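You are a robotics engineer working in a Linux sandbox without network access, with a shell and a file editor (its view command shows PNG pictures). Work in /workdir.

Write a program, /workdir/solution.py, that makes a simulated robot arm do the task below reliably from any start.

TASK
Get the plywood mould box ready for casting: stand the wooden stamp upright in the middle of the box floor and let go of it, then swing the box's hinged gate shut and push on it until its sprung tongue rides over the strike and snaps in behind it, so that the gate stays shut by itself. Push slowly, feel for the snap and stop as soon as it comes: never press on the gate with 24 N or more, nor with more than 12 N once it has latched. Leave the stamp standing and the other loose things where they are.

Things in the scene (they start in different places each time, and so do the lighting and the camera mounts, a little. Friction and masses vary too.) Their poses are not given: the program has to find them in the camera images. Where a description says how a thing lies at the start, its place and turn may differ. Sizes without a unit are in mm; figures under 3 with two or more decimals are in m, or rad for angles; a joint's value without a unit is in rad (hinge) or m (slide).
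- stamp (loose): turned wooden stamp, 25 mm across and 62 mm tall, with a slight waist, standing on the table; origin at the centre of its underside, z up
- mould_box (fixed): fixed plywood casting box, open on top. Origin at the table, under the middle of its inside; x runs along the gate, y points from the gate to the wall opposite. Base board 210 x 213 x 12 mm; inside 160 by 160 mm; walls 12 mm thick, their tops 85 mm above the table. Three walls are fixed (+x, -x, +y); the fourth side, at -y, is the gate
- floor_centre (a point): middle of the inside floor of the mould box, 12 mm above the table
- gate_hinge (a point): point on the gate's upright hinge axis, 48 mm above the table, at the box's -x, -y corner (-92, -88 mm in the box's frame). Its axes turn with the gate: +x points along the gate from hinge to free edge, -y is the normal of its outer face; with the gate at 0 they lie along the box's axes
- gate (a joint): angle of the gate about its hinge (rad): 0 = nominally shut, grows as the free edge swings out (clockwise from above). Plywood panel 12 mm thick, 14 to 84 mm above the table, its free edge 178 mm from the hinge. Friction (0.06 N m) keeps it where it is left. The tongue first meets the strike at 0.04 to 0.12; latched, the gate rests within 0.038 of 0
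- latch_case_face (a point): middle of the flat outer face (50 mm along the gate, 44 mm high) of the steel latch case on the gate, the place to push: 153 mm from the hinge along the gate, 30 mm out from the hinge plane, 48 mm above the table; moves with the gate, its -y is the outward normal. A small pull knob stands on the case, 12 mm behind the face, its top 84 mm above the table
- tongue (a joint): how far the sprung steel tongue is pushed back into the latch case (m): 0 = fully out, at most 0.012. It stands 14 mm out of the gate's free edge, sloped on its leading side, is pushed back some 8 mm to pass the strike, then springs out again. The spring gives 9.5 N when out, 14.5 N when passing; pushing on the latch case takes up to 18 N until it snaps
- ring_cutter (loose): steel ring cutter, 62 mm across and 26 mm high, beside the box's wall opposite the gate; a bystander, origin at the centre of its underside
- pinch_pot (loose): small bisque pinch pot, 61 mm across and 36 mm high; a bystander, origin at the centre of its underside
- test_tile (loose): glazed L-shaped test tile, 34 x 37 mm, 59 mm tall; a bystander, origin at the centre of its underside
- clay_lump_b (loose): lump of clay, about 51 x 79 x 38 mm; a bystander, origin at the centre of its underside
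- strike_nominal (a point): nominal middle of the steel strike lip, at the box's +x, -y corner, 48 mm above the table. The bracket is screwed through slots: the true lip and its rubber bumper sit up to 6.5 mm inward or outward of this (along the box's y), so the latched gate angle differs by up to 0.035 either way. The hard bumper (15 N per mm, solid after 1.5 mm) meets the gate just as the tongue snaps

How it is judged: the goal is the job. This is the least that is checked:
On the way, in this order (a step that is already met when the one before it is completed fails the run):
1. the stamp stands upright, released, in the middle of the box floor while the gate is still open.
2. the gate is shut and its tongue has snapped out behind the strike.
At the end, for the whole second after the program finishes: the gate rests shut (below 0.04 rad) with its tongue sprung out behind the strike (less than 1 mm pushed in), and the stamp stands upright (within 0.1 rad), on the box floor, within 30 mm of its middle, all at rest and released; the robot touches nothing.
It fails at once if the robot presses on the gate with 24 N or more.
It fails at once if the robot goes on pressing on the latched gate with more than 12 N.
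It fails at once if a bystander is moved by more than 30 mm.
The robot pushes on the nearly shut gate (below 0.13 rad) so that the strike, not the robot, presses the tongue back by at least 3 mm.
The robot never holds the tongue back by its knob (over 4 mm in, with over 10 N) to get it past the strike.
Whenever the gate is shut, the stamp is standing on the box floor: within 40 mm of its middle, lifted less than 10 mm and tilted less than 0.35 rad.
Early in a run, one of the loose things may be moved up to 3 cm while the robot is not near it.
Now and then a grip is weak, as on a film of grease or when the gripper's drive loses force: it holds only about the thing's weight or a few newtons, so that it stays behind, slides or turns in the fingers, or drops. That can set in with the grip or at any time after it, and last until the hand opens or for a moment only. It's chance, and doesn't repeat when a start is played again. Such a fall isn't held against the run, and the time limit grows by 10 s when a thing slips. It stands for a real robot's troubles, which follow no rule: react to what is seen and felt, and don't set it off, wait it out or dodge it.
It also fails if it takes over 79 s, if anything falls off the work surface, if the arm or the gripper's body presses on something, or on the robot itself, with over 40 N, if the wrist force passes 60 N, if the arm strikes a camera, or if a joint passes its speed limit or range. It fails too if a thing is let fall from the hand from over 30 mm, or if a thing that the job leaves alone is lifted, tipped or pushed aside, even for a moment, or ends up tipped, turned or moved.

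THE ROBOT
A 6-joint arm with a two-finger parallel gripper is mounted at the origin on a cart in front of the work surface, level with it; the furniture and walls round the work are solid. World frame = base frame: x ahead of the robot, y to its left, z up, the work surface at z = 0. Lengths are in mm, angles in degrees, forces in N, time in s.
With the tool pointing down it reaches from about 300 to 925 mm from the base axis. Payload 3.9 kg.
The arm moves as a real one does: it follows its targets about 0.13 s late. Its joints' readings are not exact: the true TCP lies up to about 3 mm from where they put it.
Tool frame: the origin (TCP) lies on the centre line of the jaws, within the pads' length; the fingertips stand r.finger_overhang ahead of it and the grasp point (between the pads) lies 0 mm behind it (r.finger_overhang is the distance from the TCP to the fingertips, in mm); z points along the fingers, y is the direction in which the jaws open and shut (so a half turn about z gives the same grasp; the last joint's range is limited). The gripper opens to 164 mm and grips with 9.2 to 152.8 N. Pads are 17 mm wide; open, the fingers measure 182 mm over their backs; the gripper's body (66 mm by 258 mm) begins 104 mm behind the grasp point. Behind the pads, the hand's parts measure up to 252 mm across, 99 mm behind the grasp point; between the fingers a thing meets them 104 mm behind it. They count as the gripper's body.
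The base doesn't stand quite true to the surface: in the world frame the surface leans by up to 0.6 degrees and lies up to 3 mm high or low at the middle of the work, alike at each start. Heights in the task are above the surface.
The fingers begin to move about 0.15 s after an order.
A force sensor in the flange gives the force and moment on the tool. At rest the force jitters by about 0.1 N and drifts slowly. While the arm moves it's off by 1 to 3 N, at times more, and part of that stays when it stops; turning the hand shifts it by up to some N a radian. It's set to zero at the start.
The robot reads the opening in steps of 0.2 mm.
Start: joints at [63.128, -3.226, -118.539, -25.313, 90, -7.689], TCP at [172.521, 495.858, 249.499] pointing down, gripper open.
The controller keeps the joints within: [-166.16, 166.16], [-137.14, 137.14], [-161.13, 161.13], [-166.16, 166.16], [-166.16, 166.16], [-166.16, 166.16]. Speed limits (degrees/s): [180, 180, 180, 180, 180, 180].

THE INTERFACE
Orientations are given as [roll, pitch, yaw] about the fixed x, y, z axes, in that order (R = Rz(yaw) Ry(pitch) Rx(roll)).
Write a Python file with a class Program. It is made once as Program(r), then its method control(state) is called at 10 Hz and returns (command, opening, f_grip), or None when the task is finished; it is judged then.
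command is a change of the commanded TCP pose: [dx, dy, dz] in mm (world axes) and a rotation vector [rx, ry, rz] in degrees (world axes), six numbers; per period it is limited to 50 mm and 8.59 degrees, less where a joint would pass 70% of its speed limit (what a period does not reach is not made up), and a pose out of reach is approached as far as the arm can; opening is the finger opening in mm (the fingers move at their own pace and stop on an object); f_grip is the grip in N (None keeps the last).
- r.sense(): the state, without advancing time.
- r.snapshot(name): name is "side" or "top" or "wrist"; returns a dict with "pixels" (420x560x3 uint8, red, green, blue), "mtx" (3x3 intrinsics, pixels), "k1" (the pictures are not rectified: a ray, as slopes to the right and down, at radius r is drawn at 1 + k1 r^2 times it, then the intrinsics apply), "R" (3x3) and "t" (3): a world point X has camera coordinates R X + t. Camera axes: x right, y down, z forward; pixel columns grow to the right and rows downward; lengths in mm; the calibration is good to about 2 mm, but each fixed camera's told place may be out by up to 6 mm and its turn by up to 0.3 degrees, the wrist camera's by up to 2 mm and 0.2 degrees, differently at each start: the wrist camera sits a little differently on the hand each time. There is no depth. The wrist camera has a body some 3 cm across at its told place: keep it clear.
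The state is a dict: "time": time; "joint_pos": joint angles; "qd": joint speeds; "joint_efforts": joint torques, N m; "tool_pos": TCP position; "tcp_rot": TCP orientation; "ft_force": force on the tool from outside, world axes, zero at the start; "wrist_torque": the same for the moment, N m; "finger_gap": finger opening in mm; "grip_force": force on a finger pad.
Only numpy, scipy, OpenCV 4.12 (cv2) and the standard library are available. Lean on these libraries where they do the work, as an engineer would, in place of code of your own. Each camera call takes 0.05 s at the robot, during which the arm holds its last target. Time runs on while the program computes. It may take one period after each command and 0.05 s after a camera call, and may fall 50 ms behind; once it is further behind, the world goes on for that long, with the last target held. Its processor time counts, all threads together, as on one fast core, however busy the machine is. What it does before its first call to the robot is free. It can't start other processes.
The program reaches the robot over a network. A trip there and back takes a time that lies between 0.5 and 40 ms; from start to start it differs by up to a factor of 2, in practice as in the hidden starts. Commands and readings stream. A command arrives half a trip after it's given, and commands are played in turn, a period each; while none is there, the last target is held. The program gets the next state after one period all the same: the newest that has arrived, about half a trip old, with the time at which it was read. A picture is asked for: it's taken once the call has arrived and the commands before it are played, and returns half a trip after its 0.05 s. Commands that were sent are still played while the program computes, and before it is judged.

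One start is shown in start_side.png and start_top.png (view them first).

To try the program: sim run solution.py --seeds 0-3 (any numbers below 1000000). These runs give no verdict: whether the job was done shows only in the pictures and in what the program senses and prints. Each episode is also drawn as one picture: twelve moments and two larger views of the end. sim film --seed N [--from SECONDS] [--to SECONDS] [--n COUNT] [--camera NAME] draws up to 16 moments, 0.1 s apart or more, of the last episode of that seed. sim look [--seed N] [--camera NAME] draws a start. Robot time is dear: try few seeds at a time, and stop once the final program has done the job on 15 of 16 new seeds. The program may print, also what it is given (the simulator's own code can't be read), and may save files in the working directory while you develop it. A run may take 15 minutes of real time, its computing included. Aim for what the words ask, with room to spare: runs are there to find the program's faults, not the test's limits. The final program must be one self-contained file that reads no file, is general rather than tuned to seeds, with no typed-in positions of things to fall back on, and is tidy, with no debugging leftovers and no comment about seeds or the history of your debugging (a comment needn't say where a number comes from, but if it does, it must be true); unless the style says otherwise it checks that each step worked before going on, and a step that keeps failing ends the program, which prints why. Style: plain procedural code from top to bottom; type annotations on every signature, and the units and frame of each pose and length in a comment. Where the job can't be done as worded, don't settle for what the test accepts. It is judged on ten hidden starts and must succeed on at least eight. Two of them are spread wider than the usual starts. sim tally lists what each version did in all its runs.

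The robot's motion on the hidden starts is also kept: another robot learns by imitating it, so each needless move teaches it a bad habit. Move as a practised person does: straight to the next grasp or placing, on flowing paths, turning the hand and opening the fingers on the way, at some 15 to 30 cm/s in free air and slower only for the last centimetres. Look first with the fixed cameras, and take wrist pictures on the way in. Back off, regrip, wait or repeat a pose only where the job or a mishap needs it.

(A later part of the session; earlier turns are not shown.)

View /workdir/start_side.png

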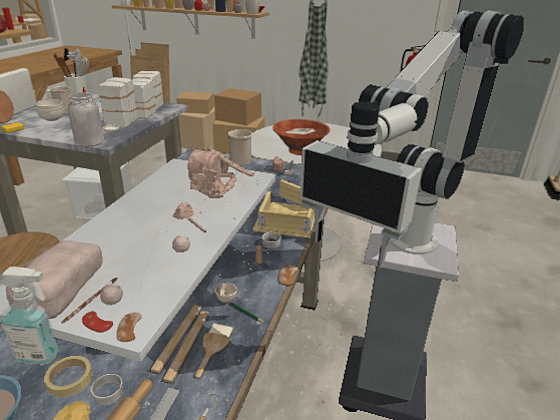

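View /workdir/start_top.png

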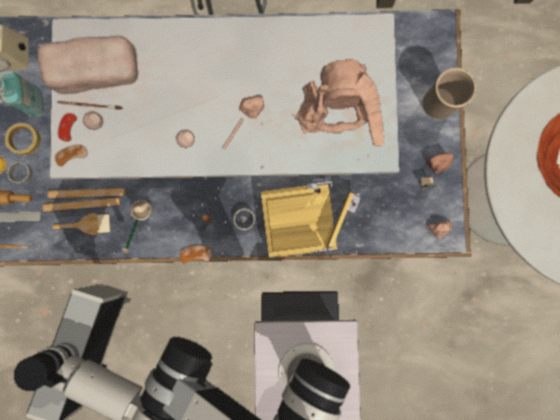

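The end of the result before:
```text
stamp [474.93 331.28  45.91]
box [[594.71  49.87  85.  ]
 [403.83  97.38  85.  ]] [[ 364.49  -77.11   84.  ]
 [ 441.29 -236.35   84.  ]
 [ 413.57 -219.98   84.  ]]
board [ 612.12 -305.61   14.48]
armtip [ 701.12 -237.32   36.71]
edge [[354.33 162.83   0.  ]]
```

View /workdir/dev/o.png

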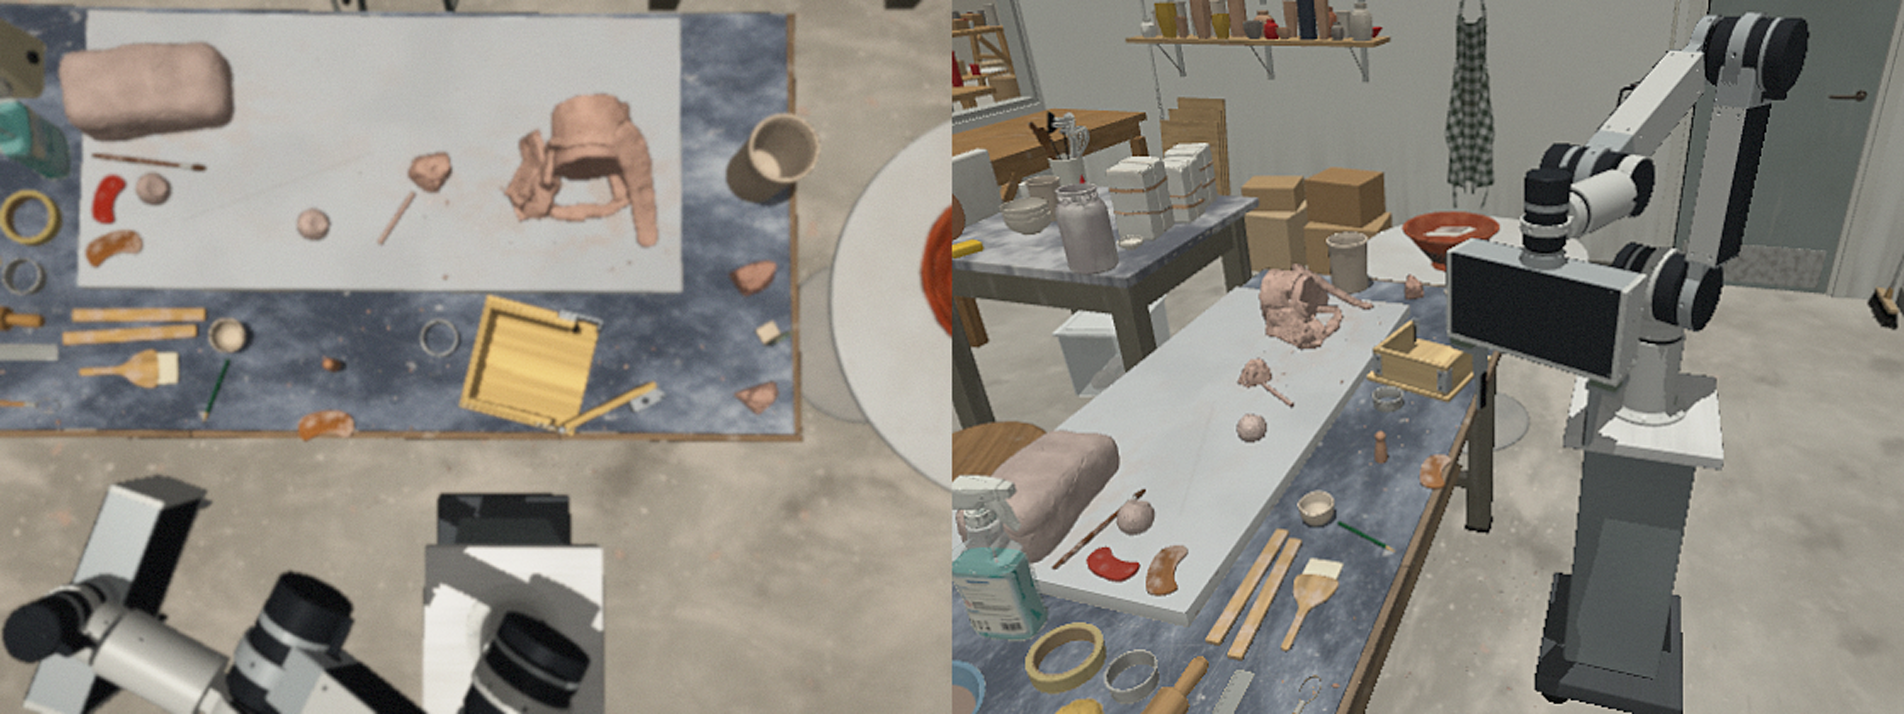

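```bash
cd /workdir; cat > dev/ex1.py <<'E'
import numpy as np, pickle
from scipy.spatial.transform import Rotation as Ro
def down(y): return Ro.from_euler('xyz',[180,0,y],degrees=True)
class Program:
    def __init__(s,r):
        s.r=r; s.g=None; s.log=[]; s.pics=[]; s.op=164; s.f=20
    def snap(s,tag,names=('wrist','side','top')):
        s.pics.append((tag,s.st,{n:s.r.snapshot(n) for n in names}))
    def to(s,p,R):
        d=np.r_[p-s.p,(R*s.R.inv()).as_rotvec(degrees=True)]; s.p=np.array(p,float); s.R=R
        s.st=yield (d,s.op,s.f)
        s.log.append((s.p.copy(),s.st))
    def move(s,p,R,T,w=0,snap=None):
        p0,R0=s.p.copy(),s.R; rv=(R*R0.inv()).as_rotvec(); n=int(T*10)
        for i in range(1,n+1):
            u=i/n;u=u*u*(3-2*u)
            yield from s.to(p0+(np.array(p)-p0)*u,Ro.from_rotvec(rv*u)*R0)
            if snap and i in snap: s.snap('mv',('wrist',))
        for i in range(w): yield from s.to(s.p,s.R)
    def run(s):
        s.p=s.st['tool_pos'].copy(); s.R=Ro.from_euler('xyz',s.st['tcp_rot'],degrees=True)
        s.snap('start'); s.op=60
        yield from s.move([475,331,130],down(70),2,4,snap=(10,15)); s.snap('above')
        yield from s.move([475,331,80],down(70),.6,4); s.snap('low')
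        yield from s.move([475,331,32],down(70),.8,3); s.snap('at'); s.op=0
        yield from s.move(s.p,s.R,1.2); s.snap('grip')
        yield from s.move([475,331,150],down(70),1,4); s.snap('lift')
        yield from s.move([475,-14,150],down(70),2,4); s.snap('overbox')
        yield from s.move([475,-14,60],down(70),1,2)
        f0=s.st['ft_force'][2]
        while s.st['ft_force'][2]-f0<3 and s.p[2]>38: yield from s.to(s.p-[0,0,1],s.R)
        s.snap('placed'); s.op=60
        yield from s.move(s.p,s.R,1)
        yield from s.move([475,-14,130],down(70),1,3); s.snap('left'); s.op=0
        H=np.array([364.5,-77,0]); yaw=np.radians(-14)
        def P(a,z,out=38.5):
            b=yaw-a; return H+[153*np.cos(b)+out*np.sin(b),153*np.sin(b)-out*np.cos(b),z]
        Y=lambda a: down(np.degrees(yaw-a)+90)
        yield from s.move(P(1.05,130),Y(1.05),1.5,3); s.snap('gate')
        yield from s.move(P(1.05,52),Y(1.05),1,3); s.snap('gatelow')
        for a in np.arange(1.05,.2,-.03): yield from s.to(P(a,52),Y(a))
        yield from s.move(s.p,s.R,.5); s.snap('near')
        f0=s.st['ft_force'].copy(); pk=0
        while a>-.1:
            a-=.3/153; yield from s.to(P(a,52),Y(a))
            n=np.array([-np.sin(yaw-a),np.cos(yaw-a),0]); f=-(s.st['ft_force']-f0)@n
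            print('%.2f a=%.3f cmd %.2f act %.2f f=%.2f'%(s.st['time'],a,s.p@[.24,.97,0],s.st['tool_pos']@[.24,.97,0],f),np.round(s.st['ft_force']-f0,1))
            pk=max(pk,f)
            if f>21 or (pk>7 and f<pk-4): break
        for i in range(8):
            yield from s.to(s.p-n*(i>=4)*.5,s.R)
            print('%.2f cmd %.2f act %.2f f=%.2f'%(s.st['time'],s.p@[.24,.97,0],s.st['tool_pos']@[.24,.97,0],-(s.st['ft_force']-f0)@n))
        yield from s.move(s.p-n*10,s.R,.5,2); s.snap('latched')
        yield from s.move(s.p+[0,0,70],s.R,.8,3); s.snap('end')
        pickle.dump((s.log,s.pics),open('/workdir/data/ex1.pkl','wb'))
    def control(s,st):
        try:
            if s.g is None: s.st=st; s.g=s.run(); return next(s.g)
            return s.g.send(st)
        except StopIteration: return None
E
sim run dev/ex1.py --seeds 0 --film
```

```text
seed 0: ran (40.15 s)
  peaks (forces smoothed over 0.04 s; joint_speed as a share of its limit): {'wrist_N': 35.98, 'joint_speed': 0.18}
  printed:
    23.66 a=0.208 cmd -56.68 act -56.53 f=0.29 [-0.3 -0.2 -0.4]
    23.76 a=0.206 cmd -56.41 act -56.33 f=0.09 [-0.  -0.1 -0.3]
    23.86 a=0.204 cmd -56.13 act -56.04 f=0.21 [-0.1 -0.2 -0.5]
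    23.96 a=0.202 cmd -55.85 act -55.76 f=-0.47 [ 0.3  0.4 -0.6]
    24.06 a=0.200 cmd -55.57 act -55.52 f=0.08 [-0.1 -0.  -0.9]
    24.16 a=0.198 cmd -55.29 act -55.23 f=-0.06 [ 0.   0.  -0.2]
    24.26 a=0.196 cmd -55.01 act -55.00 f=-0.13 [ 0.4 -0.  -0.6]
    24.36 a=0.194 cmd -54.73 act -54.72 f=0.03 [ 0.1 -0.1 -0.4]
    24.46 a=0.192 cmd -54.45 act -54.44 f=0.48 [-0.2 -0.4 -0.3]
    24.56 a=0.190 cmd -54.17 act -54.18 f=-0.14 [-0.4  0.3 -0.2]
    24.66 a=0.188 cmd -53.89 act -53.92 f=-0.49 [-0.3  0.7 -0.2]
    24.76 a=0.186 cmd -53.61 act -53.61 f=-0.12 [-1.   0.6 -0.4]
    24.86 a=0.185 cmd -53.33 act -53.32 f=-0.32 [-0.2  0.4 -0.4]
    24.96 a=0.183 cmd -53.05 act -53.08 f=-0.03 [-0.9  0.4 -0.6]
    25.06 a=0.181 cmd -52.77 act -52.79 f=0.12 [-0.3  0.  -0.3]
    25.16 a=0.179 cmd -52.49 act -52.48 f=0.16 [-0.4 -0.  -0.5]
    25.26 a=0.177 cmd -52.21 act -52.20 f=0.05 [-0.5  0.2 -0.8]
    25.36 a=0.175 cmd -51.93 act -51.91 f=-0.18 [-0.3  0.3 -0.9]
    25.46 a=0.173 cmd -51.65 act -51.64 f=0.00 [-0.7  0.3 -0.8]
    25.56 a=0.171 cmd -51.36 act -51.38 f=-0.05 [-0.6  0.3 -0.7]
    25.66 a=0.169 cmd -51.08 act -51.07 f=-0.22 [-0.3  0.4 -0.5]
    25.76 a=0.167 cmd -50.80 act -50.77 f=-0.17 [-0.4  0.3  0. ]
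    25.86 a=0.165 cmd -50.52 act -50.53 f=-0.18 [-0.7  0.5 -0.1]
    25.96 a=0.163 cmd -50.23 act -50.23 f=0.35 [-0.6 -0.1 -0.2]
    26.06 a=0.161 cmd -49.95 act -49.96 f=0.19 [-0.6  0.   0.4]
    26.16 a=0.159 cmd -49.67 act -49.69 f=0.36 [-0.4 -0.2 -0.6]
    26.26 a=0.157 cmd -49.38 act -49.40 f=0.16 [-0.5  0.  -0.4]
    26.36 a=0.155 cmd -49.10 act -49.08 f=0.37 [-0.6 -0.2 -0.6]
    26.46 a=0.153 cmd -48.81 act -48.80 f=0.33 [-0.8 -0.  -0.4]
    26.56 a=0.151 cmd -48.53 act -48.55 f=-0.21 [-0.7  0.5 -0.7]
    26.66 a=0.149 cmd -48.24 act -48.23 f=0.08 [-0.8  0.3 -0.4]
    26.76 a=0.147 cmd -47.96 act -47.94 f=0.64 [-0.7 -0.4 -1. ]
    26.86 a=0.145 cmd -47.67 act -47.66 f=0.55 [-1.  -0.2 -0.6]
    26.96 a=0.143 cmd -47.39 act -47.40 f=0.37 [-0.9 -0.  -0.5]
    27.06 a=0.141 cmd -47.10 act -47.11 f=0.07 [-0.5  0.1 -0.9]
    27.16 a=0.139 cmd -46.81 act -46.83 f=0.17 [-0.5  0.  -0.8]
    27.26 a=0.137 cmd -46.53 act -46.56 f=-0.35 [-0.2  0.5 -0.9]
    27.36 a=0.135 cmd -46.24 act -46.22 f=0.01 [-0.5  0.2 -0.9]
    27.46 a=0.134 cmd -45.96 act -45.95 f=0.03 [-0.6  0.2 -0.7]
    27.56 a=0.132 cmd -45.67 act -45.67 f=0.03 [-0.5  0.2 -0.6]
    27.66 a=0.130 cmd -45.38 act -45.38 f=-0.34 [-0.6  0.6 -0.5]
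    27.76 a=0.128 cmd -45.09 act -45.10 f=-0.17 [-0.8  0.5 -0.7]
    27.86 a=0.126 cmd -44.81 act -44.85 f=0.13 [-0.9  0.2 -0.6]
    27.96 a=0.124 cmd -44.52 act -44.52 f=0.26 [-1.2  0.2 -0.8]
    28.06 a=0.122 cmd -44.23 act -44.25 f=-0.02 [-0.6  0.3 -0.3]
    28.16 a=0.120 cmd -43.94 act -43.93 f=-0.07 [-0.9  0.4 -0.6]
    28.26 a=0.118 cmd -43.65 act -43.67 f=-0.18 [-1.2  0.6 -0.9]
    28.36 a=0.116 cmd -43.36 act -43.38 f=-0.19 [-0.6  0.4 -0.3]
    28.46 a=0.114 cmd -43.08 act -43.09 f=-0.27 [-0.9  0.6 -0.8]
    28.56 a=0.112 cmd -42.79 act -42.80 f=0.26 [-0.8  0.  -0.6]
    28.66 a=0.110 cmd -42.50 act -42.49 f=-0.12 [-0.3  0.2 -0.4]
    28.76 a=0.108 cmd -42.21 act -42.22 f=-0.49 [-0.5  0.7 -0.3]
    28.86 a=0.106 cmd -41.92 act -41.92 f=-0.63 [-0.7  0.9 -0.5]
    28.96 a=0.104 cmd -41.63 act -41.60 f=-0.23 [-0.8  0.5 -0.5]
    29.06 a=0.102 cmd -41.34 act -41.35 f=-0.27 [-1.   0.7 -0.3]
    29.16 a=0.100 cmd -41.05 act -41.04 f=0.34 [-0.5 -0.2 -0.2]
    29.26 a=0.098 cmd -40.76 act -40.79 f=-0.03 [-1.1  0.4 -0.7]
    29.36 a=0.096 cmd -40.47 act -40.48 f=0.22 [-0.8  0.1 -0.5]
    29.46 a=0.094 cmd -40.17 act -40.21 f=-0.10 [-1.1  0.5 -0.7]
    29.56 a=0.092 cmd -39.88 act -39.91 f=-0.01 [-1.3  0.5 -0.8]
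    29.66 a=0.090 cmd -39.59 act -39.62 f=0.20 [-0.8  0.1 -1. ]
    29.76 a=0.088 cmd -39.30 act -39.31 f=-0.39 [-0.9  0.7 -0.5]
    29.86 a=0.086 cmd -39.01 act -39.02 f=-0.48 [-0.7  0.7 -0.5]
    29.96 a=0.085 cmd -38.72 act -38.75 f=-0.37 [-1.   0.7 -0.6]
    30.06 a=0.083 cmd -38.42 act -38.44 f=-0.16 [-0.9  0.5 -0.4]
    30.16 a=0.081 cmd -38.13 act -38.18 f=-0.23 [-0.9  0.5 -0.4]
    30.26 a=0.079 cmd -37.84 act -37.85 f=-0.52 [-1.   0.9 -0.4]
    30.36 a=0.077 cmd -37.55 act -37.55 f=0.10 [-0.9  0.2 -0.7]
    30.46 a=0.075 cmd -37.25 act -37.26 f=-0.01 [-0.7  0.3 -0.3]
    30.56 a=0.073 cmd -36.96 act -36.96 f=0.27 [-1.1  0.1 -0.4]
    30.66 a=0.071 cmd -36.67 act -36.70 f=0.14 [-0.7  0.1 -0.2]
    30.76 a=0.069 cmd -36.37 act -36.40 f=-0.09 [-1.1  0.5 -0.1]
    30.86 a=0.067 cmd -36.08 act -36.09 f=-0.08 [-1.1  0.4 -0.1]
    30.96 a=0.065 cmd -35.78 act -35.87 f=0.75 [-1.6 -0.3  0.3]
    31.06 a=0.063 cmd -35.49 act -35.74 f=1.35 [-2.2 -0.7  0.4]
    31.16 a=0.061 cmd -35.20 act -35.63 f=1.92 [-3.  -1.1  0.8]
    31.26 a=0.059 cmd -34.90 act -35.49 f=3.34 [-3.9 -2.3  1. ]
    31.36 a=0.057 cmd -34.61 act -35.40 f=4.66 [-4.9 -3.4  1.6]
    31.46 a=0.055 cmd -34.31 act -35.31 f=5.37 [-5.7 -3.9  1.8]
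    31.56 a=0.053 cmd -34.02 act -35.26 f=6.28 [-6.5 -4.6  2.3]
    31.66 a=0.051 cmd -33.72 act -35.15 f=6.95 [-7.3 -5.1  2.4]
    31.76 a=0.049 cmd -33.43 act -35.10 f=7.77 [-8.3 -5.6  3.1]
    31.86 a=0.047 cmd -33.13 act -35.13 f=8.77 [-8.7 -6.6  3.6]
    31.96 a=0.045 cmd -32.83 act -35.00 f=9.27 [-9.2 -6.9  3.6]
    32.06 a=0.043 cmd -32.54 act -34.90 f=10.01 [-10.1  -7.5   4.4]
    32.16 a=0.041 cmd -32.24 act -34.90 f=10.91 [-10.8  -8.2   4.8]
    32.26 a=0.039 cmd -31.95 act -34.73 f=10.62 [-10.7  -7.9   4.4]
    32.36 a=0.037 cmd -31.65 act -34.45 f=11.05 [-10.8  -8.4   4.5]
    32.46 a=0.035 cmd -31.35 act -34.18 f=10.64 [-10.9  -7.9   4.3]
    32.56 a=0.034 cmd -31.06 act -33.93 f=10.83 [-10.8  -8.2   4.2]
    32.66 a=0.032 cmd -30.76 act -33.63 f=11.81 [-10.9  -9.2   4.3]
    32.76 a=0.030 cmd -30.46 act -33.33 f=11.43 [-11.2  -8.7   4.9]
    32.86 a=0.028 cmd -30.16 act -33.06 f=11.12 [-11.6  -8.3   4.6]
    32.96 a=0.026 cmd -29.87 act -32.83 f=11.93 [-11.6  -9.2   4.3]
    33.06 a=0.024 cmd -29.57 act -32.54 f=11.49 [-11.9  -8.7   4.7]
    33.16 a=0.022 cmd -29.27 act -32.28 f=11.60 [-11.5  -8.9   4.6]
    33.26 a=0.020 cmd -28.97 act -32.00 f=11.57 [-11.3  -8.9   4.6]
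    33.36 a=0.018 cmd -28.68 act -31.78 f=12.13 [-11.4  -9.5   4.7]
    33.46 a=0.016 cmd -28.38 act -31.50 f=11.31 [-11.5  -8.6   4.6]
    33.56 a=0.014 cmd -28.08 act -31.26 f=12.42 [-11.8  -9.7   4.5]
    33.66 a=0.012 cmd -27.78 act -30.98 f=11.93 [-11.8  -9.2   4.2]
    33.76 a=0.010 cmd -27.48 act -30.74 f=12.21 [-12.1  -9.5   4.4]
    33.86 a=0.008 cmd -27.18 act -30.52 f=12.74 [-12.2 -10.    4.7]
    33.96 a=0.006 cmd -26.88 act -30.22 f=12.70 [-12.  -10.    4.7]
    34.06 a=0.004 cmd -26.58 act -29.99 f=13.08 [-12.  -10.4   4.7]
    34.16 a=0.002 cmd -26.28 act -29.75 f=13.09 [-12.4 -10.4   5. ]
    34.26 a=0.000 cmd -25.99 act -29.47 f=13.09 [-12.4 -10.4   4.9]
    34.36 a=-0.002 cmd -25.69 act -29.20 f=13.29 [-12.  -10.7   4.6]
    34.46 a=-0.004 cmd -25.39 act -28.97 f=14.00 [-12.7 -11.3   4.8]
    34.56 a=-0.006 cmd -25.09 act -28.71 f=13.00 [-12.6 -10.3   4.5]
    34.66 a=-0.008 cmd -24.79 act -28.43 f=13.28 [-12.7 -10.6   5.1]
    34.76 a=-0.010 cmd -24.49 act -28.18 f=13.75 [-12.5 -11.1   5.1]
    34.86 a=-0.012 cmd -24.18 act -27.94 f=14.04 [-13.  -11.3   5. ]
    34.96 a=-0.014 cmd -23.88 act -27.69 f=14.08 [-12.6 -11.5   4.7]
    35.06 a=-0.015 cmd -23.58 act -27.43 f=13.72 [-12.7 -11.1   4.6]
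    35.16 a=-0.017 cmd -23.28 act -27.15 f=14.20 [-12.6 -11.7   4.3]
    35.26 a=-0.019 cmd -22.98 act -26.92 f=14.77 [-13.2 -12.1   4.6]
    35.36 a=-0.021 cmd -22.68 act -26.65 f=14.97 [-13.5 -12.3   4.6]
    35.46 a=-0.023 cmd -22.38 act -26.44 f=15.16 [-13.8 -12.4   4.6]
    35.56 a=-0.025 cmd -22.08 act -26.17 f=15.88 [-13.9 -13.2   4.7]
    35.66 a=-0.027 cmd -21.78 act -25.91 f=15.33 [-13.5 -12.7   4.5]
    35.76 a=-0.029 cmd -21.47 act -25.66 f=14.86 [-13.3 -12.3   4.6]
    35.86 a=-0.031 cmd -21.17 act -24.06 f=0.19 [-2.3  0.3 -0.6]
    35.96 cmd -21.17 act -21.74 f=4.54
    36.06 cmd -21.17 act -21.70 f=5.45
    36.16 cmd -21.17 act -21.68 f=5.61
    36.26 cmd -21.17 act -21.66 f=5.65
    36.36 cmd -21.67 act -21.70 f=5.39
    36.46 cmd -22.17 act -21.65 f=5.66
    36.56 cmd -22.67 act -21.74 f=4.08
    36.66 cmd -23.17 act -21.84 f=2.82
seed 0 drawn, picture: /workdir/pics/film_3_0.png
1 run
```

View /workdir/pics/film_3_0.png

```bash
cd /workdir; python3 -c "
import sys;sys.path.insert(0,'dev')
from lib import *
log,pics=pickle.load(open('data/ex1.pkl','rb'))
ims=[]
for t,st,d in pics:
    im=d['wrist']['pixels'][:280].copy();cv2.putText(im,t,(5,275),0,.6,(255,255,255));ims.append(im)
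    c=d['wrist'];print(t,st['time'],st['tool_pos'],-c['R'].T@c['t'],st['finger_gap'],st['grip_force'],st['ft_force'])
while len(ims)%3: ims.append(ims[0]*0)
cv2.imwrite('dev/o.png',np.vstack([np.hstack(ims[i:i+3]) for i in range(0,len(ims),3)])[...,::-1])
for p,st in log[:165]: print('%.2f'%st['time'],p,st['tool_pos']-p,st['ft_force'],'%.1f %.1f'%(st['finger_gap'],st['grip_force']))
"
```

View /workdir/dev/o.png

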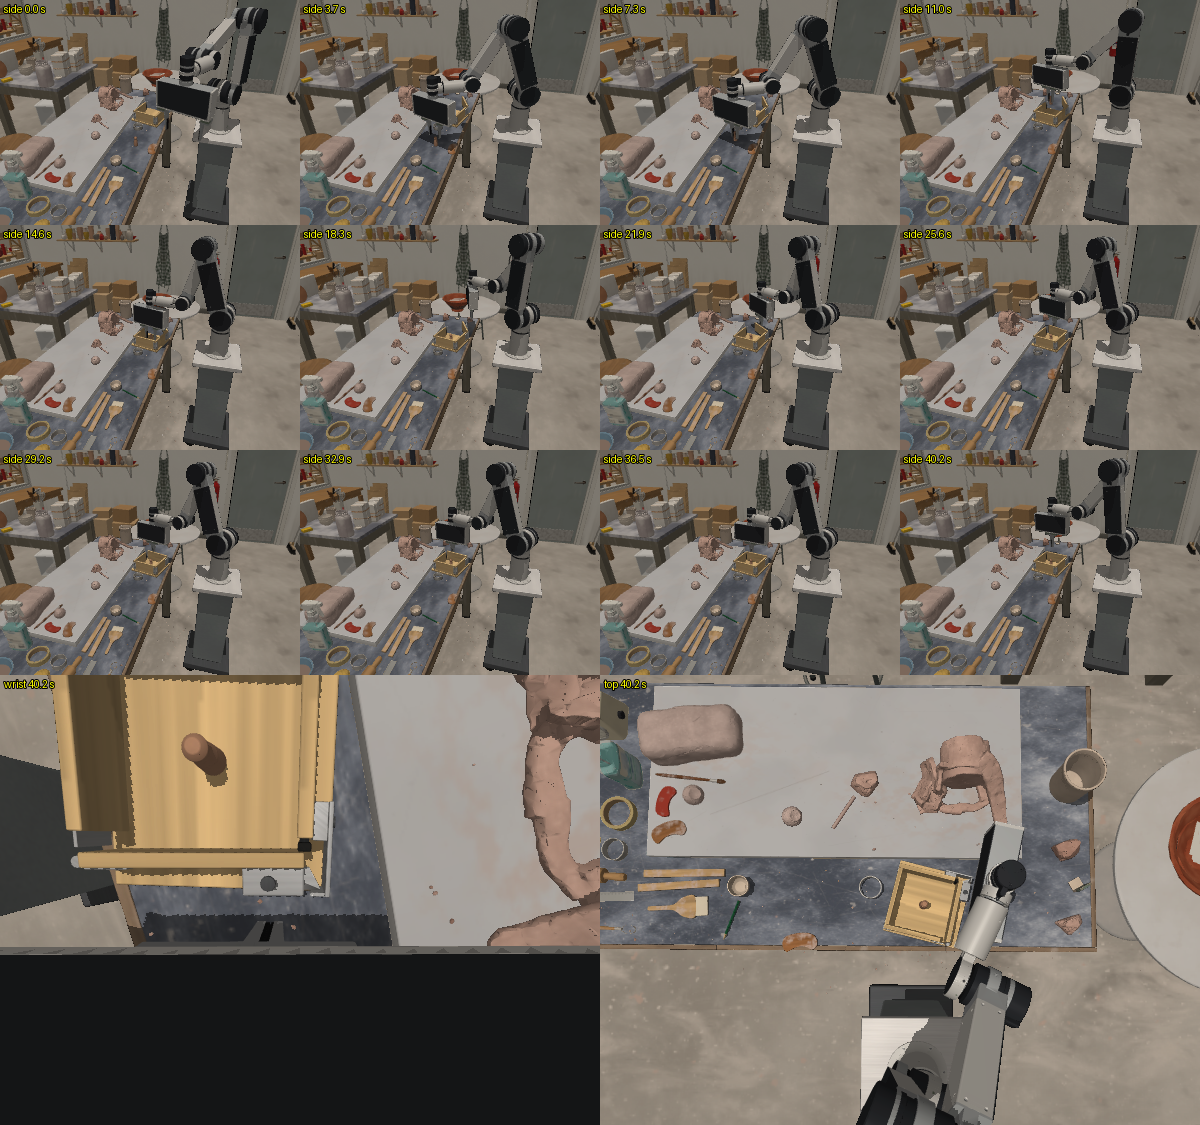

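```text
start 0.0 [172.36 495.5  249.05] [216.87 554.48 471.15] 164.052 0.0 [0. 0. 0.]
mv 1.1833 [293.09 430.82 202.62] [341.38 487.14 423.49] 60.326 0.0 [-0.29  0.24 -0.03]
mv 1.75 [400.92 370.81 158.67] [449.42 427.43 379.54] 59.891999999999996 0.0 [ 0.11  0.76 -0.9 ]
above 2.7167 [475.06 331.49 130.52] [520.18 389.39 352.84] 59.891999999999996 0.0 [-0.21  0.5  -0.19]
low 3.9083 [475.33 331.47  80.72] [520.4  389.29 303.04] 59.891999999999996 0.0 [ 0.09  0.25 -0.26]
at 5.2 [475.25 331.43  32.64] [520.36 389.27 254.94] 59.891999999999996 0.0 [-0.45 -0.06  0.03]
grip 6.5917 [475.15 331.34  32.4 ] [520.32 389.25 254.75] 21.916999999999998 19.971905973952744 [-0.13  0.06 -0.15]
lift 8.1917 [474.95 331.26 150.05] [520.25 389.21 372.32] 21.916999999999998 19.97264937583168 [ 0.18  0.27 -0.48]
overbox 10.7917 [475.03 -13.59 150.63] [520.07  44.41 372.89] 21.916999999999998 19.972723856162702 [-0.2   0.45 -0.17]
placed 13.7833 [475.18 -13.66  45.83] [520.35  44.24 268.13] 21.916999999999998 20.14172502384099 [-2.69  1.32  6.99]
left 16.275 [474.94 -13.65 130.07] [520.22  44.25 352.35] 59.891999999999996 0.0 [-0.12  0.23 -0.33]
gate 18.2667 [ 369.31 -234.12  130.43] [ 442.72 -236.77  352.65] 0.434 0.0 [ 5.83 -4.17 -0.57]
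gatelow 19.7667 [ 369.49 -234.56   52.67] [ 442.84 -237.15  274.97] 0.434 0.0 [ 6.18 -4.19  0.67]
near 23.3667 [ 485.25 -178.34   52.45] [ 536.22 -125.56  274.77] 0.434 0.1689515694306465 [ 0.22 -0.71  0.33]
latched 37.3583 [ 503.63 -158.11   52.46] [540.43 -94.76 274.78] 0.434 0.0 [-0.83  0.16 -0.01]
end 38.65 [ 503.38 -158.29  122.1 ] [540.36 -94.83 344.41] 0.434 0.0 [-1.1   0.6  -0.82]
0.28 [174.55 494.31 248.19] [-2.18  1.15  0.85] [-0.42 -0.34  0.01] 164.1 0.0
0.38 [180.83 490.9  245.72] [-6.69  4.01  3.13] [-1.31  0.55  0.58] 162.3 0.0
0.48 [190.74 485.51 241.82] [-11.62   6.81   5.2 ] [-1.03  0.62 -0.23] 150.4 0.0
0.58 [203.83 478.4  236.67] [-16.12   9.29   7.31] [-2.32  0.98 -0.33] 135.6 0.0
0.68 [219.65 469.8  230.45] [-19.93  11.52   9.02] [-2.16  1.03  0.34] 120.9 0.0
0.78 [237.73 459.97 223.34] [-23.28  13.39  10.23] [-1.94  1.14  0.41] 105.9 0.0
0.88 [257.63 449.15 215.51] [-26.05  14.97  11.29] [-1.6   0.06 -0.05] 91.1 0.0
0.98 [278.89 437.6  207.15] [-28.16  16.18  12.12] [-1.04  0.21 -0.41] 76.2 0.0
1.08 [301.06 425.55 198.43] [-29.7   17.08  12.74] [-0.9   1.02  0.23] 63.1 0.0
1.18 [323.68 413.25 189.53] [-30.59  17.57  13.09] [-0.29  0.24 -0.03] 60.3 0.0
1.35 [346.3  400.96 180.63] [-24.3   13.66  10.34] [-2.24  0.92 -0.24] 60.1 0.0
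1.45 [368.47 388.91 171.91] [-28.92  16.67  12.61] [-1.27  0.04  0.24] 60.1 0.0
1.55 [389.73 377.35 163.54] [-29.38  16.88  12.61] [-0.22  0.95  0.34] 59.9 0.0
1.65 [409.63 366.53 155.72] [-28.84  15.45  11.07] [ 0.13  0.94 -0.33] 59.9 0.0
1.75 [427.71 356.7  148.6 ] [-26.79  14.1   10.07] [ 0.11  0.76 -0.9 ] 59.9 0.0
1.92 [443.53 348.11 142.38] [-18.37   9.3    6.7 ] [-0.73  0.55  0.23] 59.9 0.0
2.02 [456.61 340.99 137.23] [-18.63  10.25   7.6 ] [-0.69  0.51  0.33] 59.9 0.0
2.12 [466.53 335.61 133.33] [-15.34   8.65   6.42] [-0.33 -0.06  0.08] 59.9 0.0
2.22 [472.81 332.19 130.86] [-10.69   6.07   4.53] [-0.52 -0.48 -0.55] 59.9 0.0
2.32 [475. 331. 130.] [-5.27  3.11  2.44] [ 0.62  0.12 -0.06] 59.9 0.0
2.42 [475. 331. 130.] [-1.41  1.04  0.95] [ 0.16 -0.13 -0.83] 59.9 0.0
2.52 [475. 331. 130.] [-0.2   0.55  0.59] [-0.08  0.06 -0.35] 59.9 0.0
2.62 [475. 331. 130.] [0.05 0.44 0.53] [-0.1   0.25 -0.24] 59.9 0.0
2.72 [475. 331. 130.] [0.06 0.49 0.52] [-0.21  0.5  -0.19] 59.9 0.0
3.01 [475.  331.  126.3] [0.35 0.52 4.06] [-0.59 -0.08  0.24] 59.9 0.0
3.11 [475.   331.   117.04] [ 1.35  1.   11.46] [0.71 0.87 1.54] 59.9 0.0
3.21 [475. 331. 105.] [ 1.11  0.93 16.02] [-0.26 -0.22  0.85] 59.9 0.0
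3.31 [475.   331.    92.96] [ 0.79  0.72 17.13] [ 0.25 -0.44 -0.14] 59.9 0.0
3.41 [475.  331.   83.7] [ 0.6   0.61 14.67] [-0.86 -0.05 -0.25] 59.9 0.0
3.51 [475. 331.  80.] [0.36 0.46 8.35] [ 0.25  0.51 -1.42] 59.9 0.0
3.61 [475. 331.  80.] [0.17 0.32 2.57] [-0.34  0.04 -1.74] 59.9 0.0
3.71 [475. 331.  80.] [0.24 0.42 0.95] [-0.14 -0.07 -0.52] 59.9 0.0
3.81 [475. 331.  80.] [0.35 0.43 0.74] [-0.28 -0.05 -0.44] 59.9 0.0
3.91 [475. 331.  80.] [0.33 0.47 0.72] [ 0.09  0.25 -0.26] 59.9 0.0
4.20 [475.   331.    77.94] [0.27 0.41 2.44] [-0.11  0.29  0.57] 59.9 0.0
4.30 [475.  331.   72.5] [0.34 0.45 6.37] [0.27 0.09 0.67] 59.9 0.0
4.40 [475.   331.    64.81] [0.38 0.47 9.84] [-0.65  0.23  0.79] 59.9 0.0
4.50 [475. 331.  56.] [ 0.32  0.43 11.88] [ 0.16 -0.06  0.63] 59.9 0.0
4.60 [475.   331.    47.19] [ 0.19  0.33 12.31] [0.16 0.41 0.35] 59.9 0.0
4.70 [475.  331.   39.5] [ 0.09  0.32 11.33] [-0.27  0.03  0.47] 59.9 0.0
4.80 [475.   331.    34.06] [0.02 0.28 8.82] [-0.24  0.18 -0.63] 59.9 0.0
4.90 [475. 331.  32.] [-0.01  0.27  4.81] [ 0.09  0.17 -0.64] 59.9 0.0
5.00 [475. 331.  32.] [0.04 0.26 1.58] [-0.29  0.04 -0.46] 59.9 0.0
5.10 [475. 331.  32.] [0.16 0.33 0.71] [-0.22 -0.04 -0.06] 59.9 0.0
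5.20 [475. 331.  32.] [0.25 0.43 0.64] [-0.45 -0.06  0.03] 59.9 0.0
5.49 [475. 331.  32.] [0.22 0.4  0.53] [ 0.   -0.22  0.49] 59.9 0.0
5.59 [475. 331.  32.] [0.19 0.36 0.49] [-0.62 -0.13  0.19] 58.4 0.0
5.69 [475. 331.  32.] [0.22 0.37 0.51] [-0.37 -0.25  0.29] 46.2 0.0
5.79 [475. 331.  32.] [0.2  0.35 0.48] [-0.12 -0.44  0.6 ] 31.7 0.0
5.89 [475. 331.  32.] [0.17 0.35 0.45] [-0.56 -0.11  0.04] 21.9 20.0
5.99 [475. 331.  32.] [0.19 0.38 0.47] [-0.14  0.2  -0.27] 21.9 20.0
6.09 [475. 331.  32.] [0.16 0.35 0.44] [-0.08 -0.32  0.01] 21.9 20.0
6.19 [475. 331.  32.] [0.19 0.37 0.48] [-0.24 -0.16 -0.38] 21.9 20.0
6.29 [475. 331.  32.] [0.2  0.39 0.48] [-0.23 -0.37 -0.07] 21.9 20.0
6.39 [475. 331.  32.] [0.18 0.34 0.44] [-0.14 -0.35  0.09] 21.9 20.0
6.49 [475. 331.  32.] [0.17 0.33 0.46] [ 0.02 -0.07 -0.19] 21.9 20.0
6.59 [475. 331.  32.] [0.15 0.34 0.4 ] [-0.13  0.06 -0.15] 21.9 20.0
6.89 [475.  331.   35.3] [ 0.17  0.36 -2.81] [ 0.18 -0.28 -0.02] 21.9 20.0
6.99 [475.   331.    44.27] [ -0.77  -0.12 -10.27] [ 0.14  0.07 -1.59] 21.9 20.0
7.09 [475.   331.    57.49] [ -1.06  -0.33 -16.7 ] [-0.75  0.58 -1.83] 21.9 20.0
7.19 [475.   331.    73.54] [ -0.6   -0.06 -20.94] [ 0.13  0.54 -1.25] 21.9 20.0
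7.29 [475. 331.  91.] [ -0.4    0.04 -23.66] [-0.79 -0.17 -1.75] 21.9 20.0
7.39 [475.   331.   108.46] [ -0.28   0.16 -24.47] [-0.22  0.4  -0.04] 21.9 20.0
7.49 [475.   331.   124.51] [ -0.12   0.22 -23.24] [-0.24  0.82  0.24] 21.9 20.0
7.59 [475.   331.   137.73] [ -0.05   0.23 -20.08] [-0.01  0.27 -0.55] 21.9 20.0
7.69 [475.  331.  146.7] [ -0.     0.23 -14.85] [-0.04  0.55  0.31] 21.9 20.0
7.79 [475. 331. 150.] [ 0.02  0.29 -7.65] [0.04 0.56 0.44] 21.9 20.0
7.89 [475. 331. 150.] [ 0.04  0.29 -2.03] [0.29 0.29 0.43] 21.9 20.0
7.99 [475. 331. 150.] [-0.06  0.24 -0.4 ] [-0.19 -0.23 -0.64] 21.9 20.0
8.09 [475. 331. 150.] [-0.11  0.2  -0.13] [ 0.04  0.42 -0.63] 21.9 20.0
8.19 [475. 331. 150.] [-0.05  0.26  0.05] [ 0.18  0.27 -0.48] 21.9 20.0
8.49 [475.  328.5 150. ] [0.16 2.79 0.49] [-0.14  0.44 -0.9 ] 21.9 20.0
8.59 [475.   321.34 150.  ] [0.6  8.46 1.13] [ 0.07  1.37 -0.6 ] 21.9 20.0
8.69 [475.   310.04 150.  ] [ 0.36 13.95  0.82] [-0.29  1.41 -0.44] 21.9 20.0
8.79 [475.   295.12 150.  ] [ 0.31 19.02  0.71] [ 0.39  1.51 -0.52] 21.9 20.0
8.89 [475.   277.09 150.  ] [ 0.33 23.42  0.62] [-0.46  0.92 -0.42] 21.9 20.0
8.99 [475.   256.48 150.  ] [ 0.4  27.13  0.57] [-0.27  0.74  0.45] 21.9 20.0
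9.09 [475.  233.8 150. ] [ 0.48 30.22  0.58] [-0.65  0.77  0.03] 21.9 20.0
9.19 [475.   209.56 150.  ] [ 0.6  32.64  0.64] [ 0.1  -0.34 -0.38] 21.9 20.0
9.29 [475.   184.29 150.  ] [ 0.63 34.41  0.66] [ 0.77  0.51 -1.29] 21.9 20.0
9.39 [475.  158.5 150. ] [ 0.64 35.43  0.64] [-1.1   0.64  0.05] 21.9 20.0
9.49 [475.   132.71 150.  ] [ 0.67 35.75  0.67] [-0.84  0.75 -0.22] 21.9 20.0
9.59 [475.   107.44 150.  ] [ 0.64 35.33  0.63] [1.01 0.15 0.11] 21.9 20.0
9.69 [475.   83.2 150. ] [ 0.59 34.22  0.62] [ 0.48  0.23 -0.55] 21.9 20.0
9.79 [475.    60.52 150.  ] [ 0.55 32.4   0.64] [-0.5   0.78 -0.38] 21.9 20.0
9.89 [475.    39.91 150.  ] [ 0.48 29.86  0.63] [-1.1  -0.25 -0.34] 21.9 20.0
9.99 [475.    21.88 150.  ] [ 0.38 26.61  0.62] [-0.91  0.91 -1.02] 21.9 20.0
10.09 [475.     6.96 150.  ] [ 0.34 22.56  0.61] [0.24 0.02 0.08] 21.9 20.0
10.19 [475.    -4.34 150.  ] [ 0.25 17.85  0.62] [-0.27  0.43 -0.08] 21.9 20.0
10.29 [475.  -11.5 150. ] [ 0.2  12.4   0.61] [ 0.01 -0.6  -0.25] 21.9 20.0
10.39 [475. -14. 150.] [0.15 6.3  0.62] [-0.05 -0.1  -1.14] 21.9 20.0
10.49 [475. -14. 150.] [0.05 1.98 0.6 ] [-0.1  -0.28 -0.64] 21.9 20.0
10.59 [475. -14. 150.] [0.05 0.66 0.63] [ 0.13  0.54 -0.15] 21.9 20.0
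10.69 [475. -14. 150.] [0.03 0.42 0.63] [-0.01  0.61 -0.07] 21.9 20.0
10.79 [475. -14. 150.] [0.03 0.41 0.63] [-0.2   0.45 -0.17] 21.9 20.0
11.08 [475.   -14.   147.48] [-0.02  0.31  2.69] [-0.51  0.27 -0.83] 21.9 20.0
11.18 [475.   -14.   140.64] [0.74 0.25 8.19] [-0.13  0.39  0.42] 21.9 20.0
11.28 [475.   -14.   130.56] [ 0.73  0.26 12.81] [-0.35  0.04  0.61] 21.9 20.0
11.38 [475.   -14.   118.32] [ 0.63  0.23 16.19] [-0.41  0.1   0.72] 21.9 20.0
11.48 [475. -14. 105.] [ 0.66  0.25 18.29] [-0.2   0.16 -0.39] 21.9 20.0
11.58 [475.   -14.    91.68] [ 0.66  0.26 18.89] [-0.15  0.26 -0.13] 21.9 20.0
11.68 [475.   -14.    79.44] [ 0.58  0.24 17.95] [ 0.23 -0.34  0.67] 21.9 20.0
11.78 [475.   -14.    69.36] [ 0.46  0.26 15.53] [ 0.74 -0.3  -0.43] 21.9 20.0
11.88 [475.   -14.    62.52] [ 0.3   0.28 11.59] [-0.11 -0.49 -0.81] 21.9 20.0
11.98 [475. -14.  60.] [0.14 0.27 6.16] [ 0.12 -0.22 -0.92] 21.9 20.0
12.08 [475. -14.  60.] [0.1  0.31 1.99] [-0.03  0.16 -0.58] 21.9 20.0
12.18 [475. -14.  60.] [0.17 0.32 0.78] [-0.01  0.3  -0.3 ] 21.9 20.0
12.28 [475. -14.  59.] [0.35 0.29 1.62] [-0.14  0.23  0.01] 21.9 20.0
12.38 [475. -14.  58.] [0.32 0.3  1.93] [-0.39  0.57  0.3 ] 21.9 20.0
12.48 [475. -14.  57.] [0.25 0.32 1.94] [0.23 0.35 0.28] 21.9 20.0
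12.58 [475. -14.  56.] [0.22 0.33 1.89] [ 0.34  0.43 -0.01] 21.9 20.0
12.68 [475. -14.  55.] [0.19 0.32 1.87] [ 0.02  0.16 -0.15] 21.9 20.0
12.78 [475. -14.  54.] [0.14 0.37 1.81] [0.11 0.5  0.22] 21.9 20.0
12.88 [475. -14.  53.] [0.17 0.34 1.81] [0.12 0.3  0.24] 21.9 20.0
12.98 [475. -14.  52.] [0.22 0.36 1.85] [ 0.1  -0.12  0.31] 21.9 20.0
13.08 [475. -14.  51.] [0.2  0.32 1.84] [0.48 0.18 0.53] 21.9 20.0
13.18 [475. -14.  50.] [0.18 0.33 1.82] [-0.07  0.32  0.21] 21.9 20.0
13.28 [475. -14.  49.] [0.14 0.33 1.8 ] [-0.23 -0.5  -0.09] 21.9 20.0
13.38 [475. -14.  48.] [0.17 0.35 1.84] [-0.24  0.07 -0.2 ] 21.9 20.0
13.48 [475. -14.  47.] [0.16 0.32 1.83] [-0.85  0.52  0.02] 21.9 20.0
13.58 [475. -14.  46.] [0.17 0.35 1.82] [-0.24  0.23  0.17] 21.9 20.0
13.68 [475. -14.  45.] [0.18 0.35 1.82] [ 0.08  0.13 -0.01] 21.9 20.0
13.78 [475. -14.  44.] [0.18 0.34 1.83] [-2.69  1.32  6.99] 21.9 20.1
14.07 [475. -14.  44.] [0.86 0.45 1.5 ] [-14.73   3.94  28.33] 22.1 20.7
14.18 [475. -14.  44.] [0.7  0.43 1.22] [-1.3   0.63 -0.08] 23.9 0.0
14.28 [475. -14.  44.] [0.5  0.48 0.74] [-0.23  0.23  0.38] 35.8 0.0
14.38 [475. -14.  44.] [0.33 0.52 0.55] [-0.32  0.14  0.47] 50.3 0.0
14.47 [475. -14.  44.] [0.21 0.55 0.45] [-0.15 -0.05  0.42] 58.8 0.0
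14.57 [475. -14.  44.] [0.11 0.48 0.36] [-0.17 -0.06  0.54] 59.9 0.0
14.68 [475. -14.  44.] [0.1  0.41 0.36] [-0.11 -0.01  0.05] 59.9 0.0
14.78 [475. -14.  44.] [0.04 0.42 0.33] [ 0.01 -0.04  0.07] 59.9 0.0
14.88 [475. -14.  44.] [0.01 0.38 0.29] [-0.13  0.    0.19] 59.9 0.0
14.97 [475. -14.  44.] [-0.01  0.38  0.28] [-0.09  0.03  0.15] 59.9 0.0
15.07 [475.   -14.    46.41] [-0.22  0.42 -2.23] [-0.12 -0.18  0.02] 59.9 0.0
15.18 [475.   -14.    52.94] [-1.05  0.57 -7.63] [-0.46  0.17 -0.85] 59.9 0.0
15.28 [475.   -14.    62.58] [ -0.78   0.52 -11.96] [ 0.17 -0.01 -1.54] 59.9 0.0
15.38 [475.   -14.    74.27] [ -0.47   0.44 -15.16] [ 0.13 -0.49 -1.1 ] 59.9 0.0
15.47 [475. -14.  87.] [ -0.33   0.43 -17.17] [-0.31 -0.14 -0.86] 59.9 0.0
15.57 [475.   -14.    99.73] [ -0.16   0.39 -17.71] [-0.   -0.59 -0.14] 59.9 0.0
15.68 [475.   -14.   111.42] [ -0.1    0.39 -16.89] [ 0.64  0.11 -0.28] 59.9 0.0
15.78 [475.   -14.   121.06] [ -0.04   0.39 -14.53] [-0.11  0.54 -0.55] 59.9 0.0
15.88 [475.   -14.   127.59] [ -0.02   0.39 -10.8 ] [0.13 0.35 0.19] 59.9 0.0
15.97 [475. -14. 130.] [-0.    0.34 -5.55] [-0.09  0.74  0.2 ] 59.9 0.0
16.07 [475. -14. 130.] [ 0.05  0.38 -1.39] [0.03 0.14 0.42] 59.9 0.0
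16.18 [475. -14. 130.] [-0.01  0.37 -0.15] [-0.23  0.19 -0.3 ] 59.9 0.0
16.27 [475. -14. 130.] [-0.06  0.35  0.07] [-0.12  0.23 -0.33] 59.9 0.0
16.57 [473.65 -16.81 130.  ] [1.43 3.05 0.4 ] [ 0.11  1.07 -0.68] 59.9 0.0
16.67 [469.86 -24.72 130.  ] [4.98 8.72 1.09] [0.74 1.58 0.17] 58.4 0.0
16.77 [464.   -36.95 130.  ] [ 7.67 14.73  0.95] [ 0.6   1.2  -0.25] 46.2 0.0
16.87 [456.45 -52.71 130.  ] [ 9.77 19.95  0.58] [1.67 0.78 0.02] 31.7 0.0
16.97 [447.58 -71.22 130.  ] [11.79 24.07  0.55] [1.09 0.49 0.06] 16.7 0.0
17.07 [437.77 -91.69 130.  ] [13.39 27.2   0.56] [ 2.02 -0.45 -0.04] 3.5 0.0
17.17 [ 427.39 -113.33  130.  ] [14.54 29.31  0.61] [2.44 0.3  0.47] 0.4 0.0
17.27 [ 416.83 -135.37  130.  ] [15.28 30.25  0.77] [ 3.22 -0.84  0.24] 0.4 0.0
17.37 [ 406.46 -157.01  130.  ] [15.4  30.12  0.88] [ 3.86 -1.6  -0.65] 0.4 0.0
17.47 [ 396.65 -177.48  130.  ] [14.89 28.94  0.93] [ 4.67 -2.26 -0.76] 0.4 0.0
17.57 [ 387.78 -195.99  130.  ] [13.77 26.67  0.93] [ 4.47 -0.8  -1.73] 0.4 0.0
17.67 [ 380.22 -211.75  130.  ] [12.08 23.36  0.93] [ 4.24 -2.8  -0.02] 0.4 0.0
17.77 [ 374.36 -223.97  130.  ] [ 9.56 19.12  0.89] [ 4.7  -4.2  -0.51] 0.4 0.0
17.87 [ 370.57 -231.89  130.  ] [ 6.22 14.07  0.49] [ 5.39 -4.42 -0.41] 0.4 0.0
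17.97 [ 369.22 -234.7   130.  ] [3.01 7.47 0.45] [ 5.41 -4.77  0.38] 0.4 0.0
18.07 [ 369.22 -234.7   130.  ] [0.76 2.48 0.45] [ 5.55 -4.18  0.2 ] 0.4 0.0
18.17 [ 369.22 -234.7   130.  ] [0.13 0.93 0.41] [ 6.11 -4.12 -0.43] 0.4 0.0
18.27 [ 369.22 -234.7   130.  ] [0.09 0.58 0.43] [ 5.83 -4.17 -0.57] 0.4 0.0
18.57 [ 369.22 -234.7   127.82] [0.16 0.36 2.48] [ 5.7  -4.06 -0.11] 0.4 0.0
```

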